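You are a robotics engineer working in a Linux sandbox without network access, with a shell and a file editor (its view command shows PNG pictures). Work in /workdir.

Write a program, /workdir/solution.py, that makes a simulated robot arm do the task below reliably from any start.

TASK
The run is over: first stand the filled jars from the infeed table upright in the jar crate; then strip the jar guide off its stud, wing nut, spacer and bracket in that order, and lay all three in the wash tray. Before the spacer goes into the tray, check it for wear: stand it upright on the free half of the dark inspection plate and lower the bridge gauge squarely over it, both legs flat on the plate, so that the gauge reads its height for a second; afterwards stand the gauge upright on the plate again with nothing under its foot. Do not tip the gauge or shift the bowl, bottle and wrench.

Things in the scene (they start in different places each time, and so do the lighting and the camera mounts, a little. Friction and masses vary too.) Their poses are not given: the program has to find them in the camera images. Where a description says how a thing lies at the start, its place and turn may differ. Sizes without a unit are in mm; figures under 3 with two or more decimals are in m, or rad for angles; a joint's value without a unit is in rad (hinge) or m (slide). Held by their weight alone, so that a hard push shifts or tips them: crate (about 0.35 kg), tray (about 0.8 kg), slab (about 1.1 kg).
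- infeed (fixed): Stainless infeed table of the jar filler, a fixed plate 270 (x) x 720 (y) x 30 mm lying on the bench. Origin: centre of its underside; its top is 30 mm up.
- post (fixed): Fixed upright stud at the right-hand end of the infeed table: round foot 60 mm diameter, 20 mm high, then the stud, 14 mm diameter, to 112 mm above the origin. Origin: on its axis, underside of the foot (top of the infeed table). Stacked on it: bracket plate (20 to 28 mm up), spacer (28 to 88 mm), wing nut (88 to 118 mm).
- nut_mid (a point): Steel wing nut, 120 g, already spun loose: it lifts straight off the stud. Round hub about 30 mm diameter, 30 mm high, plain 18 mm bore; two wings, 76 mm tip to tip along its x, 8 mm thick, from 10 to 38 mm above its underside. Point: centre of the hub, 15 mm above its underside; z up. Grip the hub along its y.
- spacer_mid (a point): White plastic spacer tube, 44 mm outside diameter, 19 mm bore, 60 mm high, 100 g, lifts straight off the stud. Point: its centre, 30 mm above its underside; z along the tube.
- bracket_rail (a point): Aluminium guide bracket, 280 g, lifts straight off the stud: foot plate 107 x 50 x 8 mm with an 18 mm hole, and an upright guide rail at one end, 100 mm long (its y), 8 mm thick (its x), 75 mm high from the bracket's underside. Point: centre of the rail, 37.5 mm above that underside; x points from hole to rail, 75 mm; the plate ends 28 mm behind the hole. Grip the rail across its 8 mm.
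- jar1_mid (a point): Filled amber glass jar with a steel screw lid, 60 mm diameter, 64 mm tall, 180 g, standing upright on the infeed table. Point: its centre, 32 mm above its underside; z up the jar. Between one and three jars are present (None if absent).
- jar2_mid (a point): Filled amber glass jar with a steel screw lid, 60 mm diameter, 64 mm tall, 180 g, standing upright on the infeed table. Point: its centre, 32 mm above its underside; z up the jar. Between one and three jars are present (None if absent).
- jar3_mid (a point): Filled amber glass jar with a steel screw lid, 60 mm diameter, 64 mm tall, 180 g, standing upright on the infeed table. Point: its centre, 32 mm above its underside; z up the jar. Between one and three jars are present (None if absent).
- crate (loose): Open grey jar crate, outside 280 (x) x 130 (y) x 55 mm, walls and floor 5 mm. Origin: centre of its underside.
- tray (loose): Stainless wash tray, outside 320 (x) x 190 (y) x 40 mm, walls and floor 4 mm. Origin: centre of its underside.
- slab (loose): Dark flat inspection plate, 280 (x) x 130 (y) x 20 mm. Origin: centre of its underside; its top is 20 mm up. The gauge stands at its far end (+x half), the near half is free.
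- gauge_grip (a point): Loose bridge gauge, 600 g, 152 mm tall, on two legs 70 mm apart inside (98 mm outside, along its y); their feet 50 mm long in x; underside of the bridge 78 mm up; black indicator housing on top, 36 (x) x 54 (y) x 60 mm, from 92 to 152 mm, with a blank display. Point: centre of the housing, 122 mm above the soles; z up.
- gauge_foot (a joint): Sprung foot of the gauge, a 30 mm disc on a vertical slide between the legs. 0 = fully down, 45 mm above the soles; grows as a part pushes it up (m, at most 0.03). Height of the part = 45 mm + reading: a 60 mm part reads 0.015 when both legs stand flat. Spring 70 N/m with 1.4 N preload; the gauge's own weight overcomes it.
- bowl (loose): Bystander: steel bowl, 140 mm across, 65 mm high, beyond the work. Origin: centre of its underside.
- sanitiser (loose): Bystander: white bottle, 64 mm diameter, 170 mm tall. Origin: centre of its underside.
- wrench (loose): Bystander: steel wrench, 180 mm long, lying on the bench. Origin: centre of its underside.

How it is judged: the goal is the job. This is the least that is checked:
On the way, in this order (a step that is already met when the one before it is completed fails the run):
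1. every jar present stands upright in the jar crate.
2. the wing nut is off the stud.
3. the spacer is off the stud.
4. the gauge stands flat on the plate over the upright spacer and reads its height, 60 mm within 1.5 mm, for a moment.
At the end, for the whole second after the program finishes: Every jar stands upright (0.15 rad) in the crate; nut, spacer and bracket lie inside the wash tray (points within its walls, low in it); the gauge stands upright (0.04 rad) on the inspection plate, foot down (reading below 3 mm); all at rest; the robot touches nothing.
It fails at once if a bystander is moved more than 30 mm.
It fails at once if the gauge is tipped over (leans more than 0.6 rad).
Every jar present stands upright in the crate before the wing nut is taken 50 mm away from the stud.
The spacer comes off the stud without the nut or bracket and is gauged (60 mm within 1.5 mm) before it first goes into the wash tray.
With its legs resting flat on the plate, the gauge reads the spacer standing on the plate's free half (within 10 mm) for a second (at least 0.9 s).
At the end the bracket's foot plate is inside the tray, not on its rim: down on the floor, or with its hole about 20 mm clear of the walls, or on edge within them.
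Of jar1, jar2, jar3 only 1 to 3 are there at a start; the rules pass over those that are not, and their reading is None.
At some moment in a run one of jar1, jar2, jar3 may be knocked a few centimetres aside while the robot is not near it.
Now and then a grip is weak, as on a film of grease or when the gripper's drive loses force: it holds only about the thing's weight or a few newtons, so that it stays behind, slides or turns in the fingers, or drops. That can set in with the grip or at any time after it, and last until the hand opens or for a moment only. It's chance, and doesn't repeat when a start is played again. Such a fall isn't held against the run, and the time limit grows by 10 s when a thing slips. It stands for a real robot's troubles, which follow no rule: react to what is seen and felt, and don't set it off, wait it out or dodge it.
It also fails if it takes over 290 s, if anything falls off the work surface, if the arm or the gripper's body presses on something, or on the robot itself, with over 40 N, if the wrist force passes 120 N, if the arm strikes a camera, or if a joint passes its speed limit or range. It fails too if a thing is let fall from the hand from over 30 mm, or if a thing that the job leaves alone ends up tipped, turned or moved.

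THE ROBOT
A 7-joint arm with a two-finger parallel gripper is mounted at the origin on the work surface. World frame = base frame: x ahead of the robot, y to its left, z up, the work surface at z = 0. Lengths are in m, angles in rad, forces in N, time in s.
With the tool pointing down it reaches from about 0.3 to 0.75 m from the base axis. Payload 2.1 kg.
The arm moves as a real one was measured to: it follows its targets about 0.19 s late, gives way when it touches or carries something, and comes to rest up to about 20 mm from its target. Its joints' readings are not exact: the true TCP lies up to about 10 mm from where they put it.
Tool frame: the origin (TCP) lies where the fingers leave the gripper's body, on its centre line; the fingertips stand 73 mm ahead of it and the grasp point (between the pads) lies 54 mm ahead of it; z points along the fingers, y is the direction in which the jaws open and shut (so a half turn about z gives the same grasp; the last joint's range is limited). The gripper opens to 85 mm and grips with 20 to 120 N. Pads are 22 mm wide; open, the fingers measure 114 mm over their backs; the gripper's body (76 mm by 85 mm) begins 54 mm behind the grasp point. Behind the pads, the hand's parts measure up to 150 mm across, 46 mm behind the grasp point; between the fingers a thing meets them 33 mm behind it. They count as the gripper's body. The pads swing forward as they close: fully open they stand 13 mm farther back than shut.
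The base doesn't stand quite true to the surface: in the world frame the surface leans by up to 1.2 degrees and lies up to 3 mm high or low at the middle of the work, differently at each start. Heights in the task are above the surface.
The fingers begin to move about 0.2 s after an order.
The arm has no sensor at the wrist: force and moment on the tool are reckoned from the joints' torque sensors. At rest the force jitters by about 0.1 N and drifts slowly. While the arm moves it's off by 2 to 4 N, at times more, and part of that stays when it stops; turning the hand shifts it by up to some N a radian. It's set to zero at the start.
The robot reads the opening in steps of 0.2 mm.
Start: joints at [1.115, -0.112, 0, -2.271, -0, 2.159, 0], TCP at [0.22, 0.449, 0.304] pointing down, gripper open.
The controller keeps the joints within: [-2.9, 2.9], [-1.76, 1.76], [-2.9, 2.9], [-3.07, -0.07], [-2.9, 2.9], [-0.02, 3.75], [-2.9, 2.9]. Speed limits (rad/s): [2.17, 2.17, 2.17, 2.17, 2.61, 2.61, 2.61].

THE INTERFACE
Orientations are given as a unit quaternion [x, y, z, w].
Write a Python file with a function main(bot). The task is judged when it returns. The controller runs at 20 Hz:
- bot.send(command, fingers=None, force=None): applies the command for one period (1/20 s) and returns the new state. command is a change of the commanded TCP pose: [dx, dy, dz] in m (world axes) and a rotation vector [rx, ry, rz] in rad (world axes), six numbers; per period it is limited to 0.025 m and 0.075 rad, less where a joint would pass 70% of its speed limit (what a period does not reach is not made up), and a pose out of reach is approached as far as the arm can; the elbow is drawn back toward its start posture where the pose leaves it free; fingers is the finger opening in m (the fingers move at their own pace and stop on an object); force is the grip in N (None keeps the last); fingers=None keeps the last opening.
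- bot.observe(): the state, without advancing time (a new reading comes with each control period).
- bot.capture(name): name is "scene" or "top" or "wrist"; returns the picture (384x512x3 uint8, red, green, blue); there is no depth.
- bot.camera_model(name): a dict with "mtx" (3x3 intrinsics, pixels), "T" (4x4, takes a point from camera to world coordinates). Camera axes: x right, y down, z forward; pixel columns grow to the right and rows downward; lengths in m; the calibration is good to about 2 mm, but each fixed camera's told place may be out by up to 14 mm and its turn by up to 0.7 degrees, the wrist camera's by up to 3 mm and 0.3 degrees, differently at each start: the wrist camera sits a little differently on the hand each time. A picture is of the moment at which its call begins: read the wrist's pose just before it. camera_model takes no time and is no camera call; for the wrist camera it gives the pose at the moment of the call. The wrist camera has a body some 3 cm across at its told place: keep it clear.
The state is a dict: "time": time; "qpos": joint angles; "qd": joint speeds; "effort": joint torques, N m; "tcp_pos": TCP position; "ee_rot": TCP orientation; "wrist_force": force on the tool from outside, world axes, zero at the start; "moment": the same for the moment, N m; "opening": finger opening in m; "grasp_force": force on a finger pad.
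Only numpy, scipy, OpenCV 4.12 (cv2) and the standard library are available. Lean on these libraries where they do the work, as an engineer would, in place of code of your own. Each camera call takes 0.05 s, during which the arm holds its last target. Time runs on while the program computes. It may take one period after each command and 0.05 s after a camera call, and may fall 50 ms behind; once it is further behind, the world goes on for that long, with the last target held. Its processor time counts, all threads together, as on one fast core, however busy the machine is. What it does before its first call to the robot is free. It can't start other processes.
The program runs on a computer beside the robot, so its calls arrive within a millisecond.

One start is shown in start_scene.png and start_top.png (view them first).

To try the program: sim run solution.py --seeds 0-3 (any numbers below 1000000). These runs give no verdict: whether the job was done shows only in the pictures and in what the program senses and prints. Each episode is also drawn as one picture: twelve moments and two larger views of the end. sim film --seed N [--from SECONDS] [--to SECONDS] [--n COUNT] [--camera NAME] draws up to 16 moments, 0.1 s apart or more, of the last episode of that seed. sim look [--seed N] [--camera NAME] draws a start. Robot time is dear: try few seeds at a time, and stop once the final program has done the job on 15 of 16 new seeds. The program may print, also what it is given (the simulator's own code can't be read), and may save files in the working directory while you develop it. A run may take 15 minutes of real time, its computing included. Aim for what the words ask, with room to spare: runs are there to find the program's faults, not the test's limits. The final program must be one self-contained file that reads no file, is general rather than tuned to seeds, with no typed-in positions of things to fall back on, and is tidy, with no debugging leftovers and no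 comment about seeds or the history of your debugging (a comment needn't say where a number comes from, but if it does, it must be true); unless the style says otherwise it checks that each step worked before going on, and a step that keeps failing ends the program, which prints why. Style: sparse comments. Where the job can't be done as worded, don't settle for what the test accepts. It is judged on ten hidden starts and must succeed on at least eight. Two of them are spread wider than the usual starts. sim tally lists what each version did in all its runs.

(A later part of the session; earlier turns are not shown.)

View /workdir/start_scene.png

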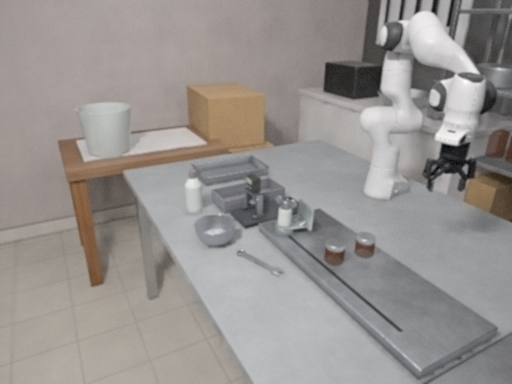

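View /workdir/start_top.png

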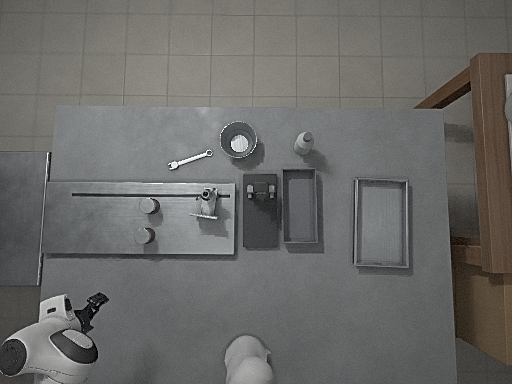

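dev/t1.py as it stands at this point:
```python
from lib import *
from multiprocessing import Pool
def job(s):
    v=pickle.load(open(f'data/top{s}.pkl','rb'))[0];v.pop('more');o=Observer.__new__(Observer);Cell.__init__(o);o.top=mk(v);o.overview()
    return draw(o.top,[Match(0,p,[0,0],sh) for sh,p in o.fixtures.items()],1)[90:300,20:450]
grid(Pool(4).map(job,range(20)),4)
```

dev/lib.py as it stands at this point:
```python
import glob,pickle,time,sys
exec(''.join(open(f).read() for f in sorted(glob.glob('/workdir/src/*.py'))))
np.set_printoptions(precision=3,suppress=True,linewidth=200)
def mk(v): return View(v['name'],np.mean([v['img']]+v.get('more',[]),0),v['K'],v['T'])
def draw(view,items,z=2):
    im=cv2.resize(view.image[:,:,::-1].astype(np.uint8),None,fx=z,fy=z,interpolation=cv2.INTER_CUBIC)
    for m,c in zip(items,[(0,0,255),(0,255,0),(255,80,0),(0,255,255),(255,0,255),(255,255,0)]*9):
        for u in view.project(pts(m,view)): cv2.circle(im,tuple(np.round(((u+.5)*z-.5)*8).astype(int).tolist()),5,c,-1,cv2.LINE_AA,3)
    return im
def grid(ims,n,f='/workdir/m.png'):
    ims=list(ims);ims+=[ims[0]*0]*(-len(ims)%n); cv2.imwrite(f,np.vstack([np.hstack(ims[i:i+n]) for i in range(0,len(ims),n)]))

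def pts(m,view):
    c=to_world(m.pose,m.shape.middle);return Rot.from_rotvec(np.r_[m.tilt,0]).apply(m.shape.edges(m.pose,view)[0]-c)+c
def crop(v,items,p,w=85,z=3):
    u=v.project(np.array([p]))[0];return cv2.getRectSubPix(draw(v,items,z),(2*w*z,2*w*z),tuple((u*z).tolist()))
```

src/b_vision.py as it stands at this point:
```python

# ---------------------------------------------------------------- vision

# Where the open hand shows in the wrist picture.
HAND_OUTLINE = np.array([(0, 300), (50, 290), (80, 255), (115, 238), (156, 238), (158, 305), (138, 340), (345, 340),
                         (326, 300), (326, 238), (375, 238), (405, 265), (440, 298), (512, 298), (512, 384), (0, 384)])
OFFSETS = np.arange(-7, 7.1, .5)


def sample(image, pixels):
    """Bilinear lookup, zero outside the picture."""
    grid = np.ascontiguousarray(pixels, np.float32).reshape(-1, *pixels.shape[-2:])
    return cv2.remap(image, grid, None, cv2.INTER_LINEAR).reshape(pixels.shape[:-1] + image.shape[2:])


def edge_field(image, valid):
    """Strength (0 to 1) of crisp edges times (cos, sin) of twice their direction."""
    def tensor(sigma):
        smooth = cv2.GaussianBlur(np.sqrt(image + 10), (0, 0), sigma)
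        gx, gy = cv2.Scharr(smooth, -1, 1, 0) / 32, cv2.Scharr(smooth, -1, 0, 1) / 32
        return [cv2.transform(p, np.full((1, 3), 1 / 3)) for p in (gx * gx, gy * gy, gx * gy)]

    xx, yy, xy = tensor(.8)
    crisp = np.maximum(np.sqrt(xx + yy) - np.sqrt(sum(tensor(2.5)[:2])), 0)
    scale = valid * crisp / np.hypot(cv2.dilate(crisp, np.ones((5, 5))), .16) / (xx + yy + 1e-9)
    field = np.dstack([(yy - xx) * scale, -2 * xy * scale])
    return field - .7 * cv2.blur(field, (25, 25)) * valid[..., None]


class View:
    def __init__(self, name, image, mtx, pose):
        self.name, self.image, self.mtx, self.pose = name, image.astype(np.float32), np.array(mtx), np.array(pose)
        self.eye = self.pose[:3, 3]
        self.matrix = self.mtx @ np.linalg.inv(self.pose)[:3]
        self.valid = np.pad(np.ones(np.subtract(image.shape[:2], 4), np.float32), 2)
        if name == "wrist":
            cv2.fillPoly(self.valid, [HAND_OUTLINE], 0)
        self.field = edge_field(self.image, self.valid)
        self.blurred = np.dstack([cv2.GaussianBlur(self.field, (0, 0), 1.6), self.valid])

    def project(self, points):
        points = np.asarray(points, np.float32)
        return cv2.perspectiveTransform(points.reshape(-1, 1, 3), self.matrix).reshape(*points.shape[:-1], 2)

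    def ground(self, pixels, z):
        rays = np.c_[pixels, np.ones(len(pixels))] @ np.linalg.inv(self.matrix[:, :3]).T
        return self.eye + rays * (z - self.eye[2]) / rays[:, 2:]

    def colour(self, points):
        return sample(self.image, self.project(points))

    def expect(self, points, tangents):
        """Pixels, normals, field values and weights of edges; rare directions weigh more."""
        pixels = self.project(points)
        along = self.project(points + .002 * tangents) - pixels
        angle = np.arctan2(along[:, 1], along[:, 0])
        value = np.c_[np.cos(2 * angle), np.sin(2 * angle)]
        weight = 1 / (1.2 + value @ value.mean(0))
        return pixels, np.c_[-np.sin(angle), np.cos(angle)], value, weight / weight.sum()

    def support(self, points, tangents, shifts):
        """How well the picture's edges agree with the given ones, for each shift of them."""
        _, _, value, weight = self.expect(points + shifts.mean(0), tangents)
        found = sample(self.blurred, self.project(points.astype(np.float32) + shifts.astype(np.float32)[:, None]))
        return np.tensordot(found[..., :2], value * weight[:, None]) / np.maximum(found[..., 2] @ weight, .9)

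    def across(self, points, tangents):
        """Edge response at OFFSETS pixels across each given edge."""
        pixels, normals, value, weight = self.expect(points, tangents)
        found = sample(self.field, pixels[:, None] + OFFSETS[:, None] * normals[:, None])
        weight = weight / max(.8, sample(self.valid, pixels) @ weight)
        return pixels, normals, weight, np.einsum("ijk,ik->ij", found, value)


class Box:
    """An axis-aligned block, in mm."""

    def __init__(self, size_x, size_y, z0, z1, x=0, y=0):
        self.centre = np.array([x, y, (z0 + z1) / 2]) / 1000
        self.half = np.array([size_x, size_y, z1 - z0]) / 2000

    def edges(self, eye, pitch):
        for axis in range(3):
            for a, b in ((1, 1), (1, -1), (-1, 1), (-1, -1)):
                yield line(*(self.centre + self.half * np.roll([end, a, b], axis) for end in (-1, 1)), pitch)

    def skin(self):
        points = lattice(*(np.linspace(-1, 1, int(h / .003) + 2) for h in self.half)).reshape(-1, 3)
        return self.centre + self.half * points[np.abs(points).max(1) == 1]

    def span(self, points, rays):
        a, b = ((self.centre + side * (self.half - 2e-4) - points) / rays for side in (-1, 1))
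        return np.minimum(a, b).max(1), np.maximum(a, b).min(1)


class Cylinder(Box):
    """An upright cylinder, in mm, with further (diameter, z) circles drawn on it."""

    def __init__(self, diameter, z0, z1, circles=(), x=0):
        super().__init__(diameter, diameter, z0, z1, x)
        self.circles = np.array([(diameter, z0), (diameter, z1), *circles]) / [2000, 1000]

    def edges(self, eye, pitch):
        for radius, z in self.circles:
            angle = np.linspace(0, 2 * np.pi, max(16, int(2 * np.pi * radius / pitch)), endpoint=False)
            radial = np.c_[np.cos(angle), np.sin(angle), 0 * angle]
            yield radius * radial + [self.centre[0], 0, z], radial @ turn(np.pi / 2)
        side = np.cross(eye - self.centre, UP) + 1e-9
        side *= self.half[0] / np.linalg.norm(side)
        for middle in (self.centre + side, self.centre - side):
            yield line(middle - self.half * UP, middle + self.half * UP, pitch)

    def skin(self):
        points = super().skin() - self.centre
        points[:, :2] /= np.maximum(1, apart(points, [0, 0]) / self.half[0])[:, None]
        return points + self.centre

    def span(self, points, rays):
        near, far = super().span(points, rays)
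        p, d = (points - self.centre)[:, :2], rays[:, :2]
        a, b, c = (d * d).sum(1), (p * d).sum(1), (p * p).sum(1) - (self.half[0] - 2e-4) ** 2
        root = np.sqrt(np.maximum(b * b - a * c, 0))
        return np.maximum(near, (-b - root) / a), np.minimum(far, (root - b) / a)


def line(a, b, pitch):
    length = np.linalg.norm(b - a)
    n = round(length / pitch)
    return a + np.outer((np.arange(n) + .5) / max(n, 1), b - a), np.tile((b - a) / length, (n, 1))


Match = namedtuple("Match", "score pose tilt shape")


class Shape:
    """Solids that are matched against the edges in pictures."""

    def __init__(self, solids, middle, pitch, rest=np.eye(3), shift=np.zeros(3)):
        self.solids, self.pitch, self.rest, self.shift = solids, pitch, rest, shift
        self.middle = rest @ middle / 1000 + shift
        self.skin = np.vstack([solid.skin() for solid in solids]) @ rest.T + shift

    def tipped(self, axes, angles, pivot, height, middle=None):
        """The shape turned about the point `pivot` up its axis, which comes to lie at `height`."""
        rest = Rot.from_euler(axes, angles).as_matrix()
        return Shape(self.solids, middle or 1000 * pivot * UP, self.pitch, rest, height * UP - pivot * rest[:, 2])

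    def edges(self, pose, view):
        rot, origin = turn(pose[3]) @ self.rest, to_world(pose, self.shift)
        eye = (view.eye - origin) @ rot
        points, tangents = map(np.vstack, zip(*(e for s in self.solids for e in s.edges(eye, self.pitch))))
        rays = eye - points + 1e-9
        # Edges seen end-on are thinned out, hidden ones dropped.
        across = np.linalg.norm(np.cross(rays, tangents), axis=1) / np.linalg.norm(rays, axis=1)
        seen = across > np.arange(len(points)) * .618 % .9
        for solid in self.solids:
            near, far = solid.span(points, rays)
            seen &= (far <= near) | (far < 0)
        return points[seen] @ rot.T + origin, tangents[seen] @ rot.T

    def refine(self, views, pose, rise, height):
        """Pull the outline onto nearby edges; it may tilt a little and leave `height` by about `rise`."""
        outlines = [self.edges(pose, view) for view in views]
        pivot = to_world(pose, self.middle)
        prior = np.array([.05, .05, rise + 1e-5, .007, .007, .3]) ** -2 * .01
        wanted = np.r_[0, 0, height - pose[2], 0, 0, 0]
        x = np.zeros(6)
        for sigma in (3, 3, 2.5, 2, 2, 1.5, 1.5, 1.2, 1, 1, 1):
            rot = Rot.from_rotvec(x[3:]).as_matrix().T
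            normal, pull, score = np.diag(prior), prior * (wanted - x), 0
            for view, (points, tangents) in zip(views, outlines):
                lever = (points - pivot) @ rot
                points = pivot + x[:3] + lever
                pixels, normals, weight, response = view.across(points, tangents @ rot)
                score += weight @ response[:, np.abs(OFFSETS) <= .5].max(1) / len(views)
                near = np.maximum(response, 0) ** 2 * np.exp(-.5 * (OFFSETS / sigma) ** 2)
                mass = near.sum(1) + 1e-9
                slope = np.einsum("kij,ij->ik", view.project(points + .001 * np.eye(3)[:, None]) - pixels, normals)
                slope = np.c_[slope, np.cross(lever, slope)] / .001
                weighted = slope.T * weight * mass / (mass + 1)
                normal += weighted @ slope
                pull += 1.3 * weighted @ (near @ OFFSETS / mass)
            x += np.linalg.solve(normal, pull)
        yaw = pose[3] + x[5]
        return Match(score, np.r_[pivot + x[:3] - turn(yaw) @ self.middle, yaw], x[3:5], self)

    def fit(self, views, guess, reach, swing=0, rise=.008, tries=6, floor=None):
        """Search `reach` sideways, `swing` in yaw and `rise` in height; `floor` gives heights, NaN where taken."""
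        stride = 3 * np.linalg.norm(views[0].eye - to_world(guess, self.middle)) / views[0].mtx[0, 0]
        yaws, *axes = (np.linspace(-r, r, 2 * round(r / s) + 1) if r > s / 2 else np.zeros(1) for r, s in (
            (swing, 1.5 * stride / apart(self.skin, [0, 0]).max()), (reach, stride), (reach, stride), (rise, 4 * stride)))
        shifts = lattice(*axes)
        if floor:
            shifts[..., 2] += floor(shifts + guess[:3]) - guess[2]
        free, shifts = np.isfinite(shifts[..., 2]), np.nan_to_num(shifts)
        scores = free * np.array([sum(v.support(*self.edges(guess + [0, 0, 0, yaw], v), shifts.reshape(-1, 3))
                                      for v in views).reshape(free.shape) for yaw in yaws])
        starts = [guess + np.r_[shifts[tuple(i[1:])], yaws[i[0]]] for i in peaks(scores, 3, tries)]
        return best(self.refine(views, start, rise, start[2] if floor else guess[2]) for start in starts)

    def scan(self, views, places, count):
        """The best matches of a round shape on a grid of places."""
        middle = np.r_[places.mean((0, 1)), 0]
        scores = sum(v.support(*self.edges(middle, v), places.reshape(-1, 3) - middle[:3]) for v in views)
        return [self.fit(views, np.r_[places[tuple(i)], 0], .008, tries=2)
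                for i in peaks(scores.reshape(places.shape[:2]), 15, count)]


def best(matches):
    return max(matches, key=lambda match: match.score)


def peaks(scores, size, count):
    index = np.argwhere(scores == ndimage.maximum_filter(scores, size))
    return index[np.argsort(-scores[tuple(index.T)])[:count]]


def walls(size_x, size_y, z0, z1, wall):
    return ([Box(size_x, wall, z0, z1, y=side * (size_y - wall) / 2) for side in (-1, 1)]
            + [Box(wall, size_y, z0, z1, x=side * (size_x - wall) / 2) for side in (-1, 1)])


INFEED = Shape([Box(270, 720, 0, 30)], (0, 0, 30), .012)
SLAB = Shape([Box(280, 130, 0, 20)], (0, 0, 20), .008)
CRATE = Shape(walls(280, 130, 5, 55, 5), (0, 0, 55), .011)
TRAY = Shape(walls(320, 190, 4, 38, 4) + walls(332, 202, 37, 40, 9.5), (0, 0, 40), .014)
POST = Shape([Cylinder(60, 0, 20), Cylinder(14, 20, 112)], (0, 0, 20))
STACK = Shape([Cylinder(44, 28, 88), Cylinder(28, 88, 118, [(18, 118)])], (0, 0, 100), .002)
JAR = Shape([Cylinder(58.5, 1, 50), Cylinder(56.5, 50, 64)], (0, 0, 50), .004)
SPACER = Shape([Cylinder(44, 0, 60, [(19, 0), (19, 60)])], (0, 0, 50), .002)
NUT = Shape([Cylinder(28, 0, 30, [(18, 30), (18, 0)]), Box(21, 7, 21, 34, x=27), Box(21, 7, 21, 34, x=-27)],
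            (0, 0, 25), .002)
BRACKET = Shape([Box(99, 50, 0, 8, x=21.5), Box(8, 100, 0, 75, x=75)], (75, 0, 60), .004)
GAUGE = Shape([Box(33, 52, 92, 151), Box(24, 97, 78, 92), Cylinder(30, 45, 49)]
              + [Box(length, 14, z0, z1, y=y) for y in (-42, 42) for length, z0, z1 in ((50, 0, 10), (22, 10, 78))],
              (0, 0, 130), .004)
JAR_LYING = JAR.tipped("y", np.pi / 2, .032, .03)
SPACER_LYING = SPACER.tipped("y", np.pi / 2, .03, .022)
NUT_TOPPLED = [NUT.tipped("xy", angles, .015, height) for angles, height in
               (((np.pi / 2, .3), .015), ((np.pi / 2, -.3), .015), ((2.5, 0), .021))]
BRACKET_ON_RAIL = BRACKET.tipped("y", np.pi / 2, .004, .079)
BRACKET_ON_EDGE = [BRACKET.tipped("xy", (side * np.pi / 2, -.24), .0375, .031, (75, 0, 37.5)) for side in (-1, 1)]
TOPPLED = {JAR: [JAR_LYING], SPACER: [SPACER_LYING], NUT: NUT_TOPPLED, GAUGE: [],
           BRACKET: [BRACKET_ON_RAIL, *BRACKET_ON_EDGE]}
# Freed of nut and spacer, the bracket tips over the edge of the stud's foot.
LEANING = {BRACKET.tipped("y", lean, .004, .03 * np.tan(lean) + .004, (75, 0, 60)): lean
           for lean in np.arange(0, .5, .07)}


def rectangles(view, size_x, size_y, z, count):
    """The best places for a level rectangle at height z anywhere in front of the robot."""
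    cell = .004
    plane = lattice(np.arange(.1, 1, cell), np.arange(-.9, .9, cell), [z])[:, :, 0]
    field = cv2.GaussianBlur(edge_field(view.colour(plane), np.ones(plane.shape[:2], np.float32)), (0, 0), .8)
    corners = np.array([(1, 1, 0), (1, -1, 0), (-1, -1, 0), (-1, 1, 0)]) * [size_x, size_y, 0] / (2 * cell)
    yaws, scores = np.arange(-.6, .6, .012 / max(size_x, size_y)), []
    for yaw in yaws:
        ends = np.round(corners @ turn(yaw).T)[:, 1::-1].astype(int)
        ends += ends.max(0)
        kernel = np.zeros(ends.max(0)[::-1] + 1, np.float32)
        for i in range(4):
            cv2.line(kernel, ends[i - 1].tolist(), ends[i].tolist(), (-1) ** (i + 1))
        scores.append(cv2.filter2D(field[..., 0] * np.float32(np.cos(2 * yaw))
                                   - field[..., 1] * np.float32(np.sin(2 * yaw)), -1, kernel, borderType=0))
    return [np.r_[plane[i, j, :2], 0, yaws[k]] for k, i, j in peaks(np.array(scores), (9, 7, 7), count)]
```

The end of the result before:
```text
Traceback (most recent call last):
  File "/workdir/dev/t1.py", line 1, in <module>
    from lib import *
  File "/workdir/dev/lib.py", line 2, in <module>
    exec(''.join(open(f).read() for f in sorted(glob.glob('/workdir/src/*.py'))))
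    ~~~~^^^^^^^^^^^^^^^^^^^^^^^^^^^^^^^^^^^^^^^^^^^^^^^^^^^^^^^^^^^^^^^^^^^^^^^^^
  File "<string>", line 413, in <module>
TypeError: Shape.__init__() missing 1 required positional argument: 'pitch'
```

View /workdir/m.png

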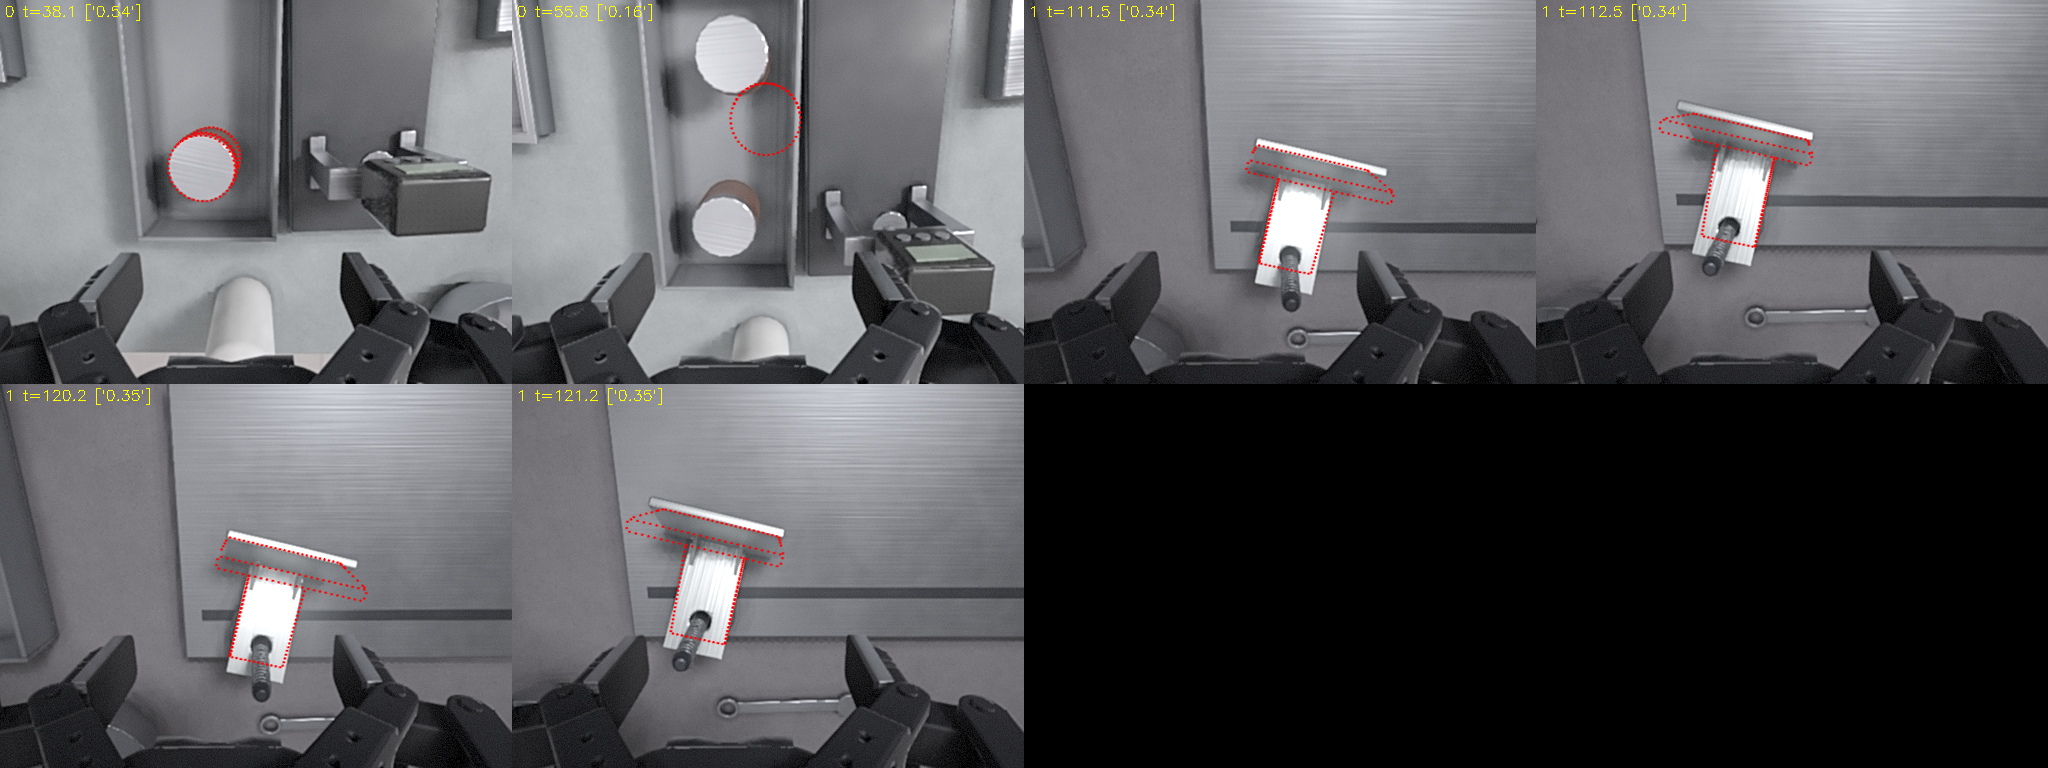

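```bash
cd /workdir; sed -i 's/Cylinder(14, 20, 112)\], (0, 0, 20))/Cylinder(14, 20, 112)], (0, 0, 20), .004)/' src/b_vision.py; python3 dev/t1.py && python3 - <<'E'
import sys;sys.path.insert(0,'dev')
from lib import *
for s in [JAR_LYING,SPACER_LYING,*NUT_TOPPLED,BRACKET_ON_RAIL,*BRACKET_ON_EDGE,*LEANING]: print(s.skin.min(0),s.skin.max(0),s.middle)
E
```

View /workdir/m.png

```text
[-0.031 -0.029  0.001] [0.032 0.029 0.059] [0.   0.   0.03]
[-0.03  -0.022 -0.   ] [0.03  0.022 0.044] [0.    0.    0.022]
[-0.037 -0.019  0.001] [0.037 0.015 0.029] [0.    0.    0.015]
[-0.037 -0.019  0.001] [0.037 0.015 0.029] [0.    0.    0.015]
[-0.037 -0.02   0.001] [0.037 0.02  0.041] [0.    0.    0.021]
[-0.004 -0.05   0.   ] [0.071 0.05  0.107] [0.    0.    0.079]
[-0.033 -0.038 -0.001] [0.089 0.038 0.098] [0.073 0.    0.049]
[-0.033 -0.038 -0.001] [0.089 0.038 0.098] [0.073 0.    0.049]
[-0.028 -0.05   0.   ] [0.079 0.05  0.075] [0.075 0.    0.06 ]
[-0.028 -0.05  -0.003] [0.084 0.05  0.072] [0.079 0.    0.057]
[-0.028 -0.05  -0.007] [0.088 0.05  0.069] [0.082 0.    0.053]
[-0.028 -0.05  -0.01 ] [0.092 0.05  0.065] [0.085 0.    0.05 ]
[-0.028 -0.05  -0.013] [0.096 0.05  0.061] [0.088 0.    0.046]
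[-0.028 -0.05  -0.016] [0.099 0.05  0.057] [0.09  0.    0.042]
[-0.027 -0.05  -0.018] [0.101 0.05  0.053] [0.091 0.    0.038]
[-0.027 -0.05  -0.021] [0.103 0.05  0.049] [0.093 0.    0.034]
```

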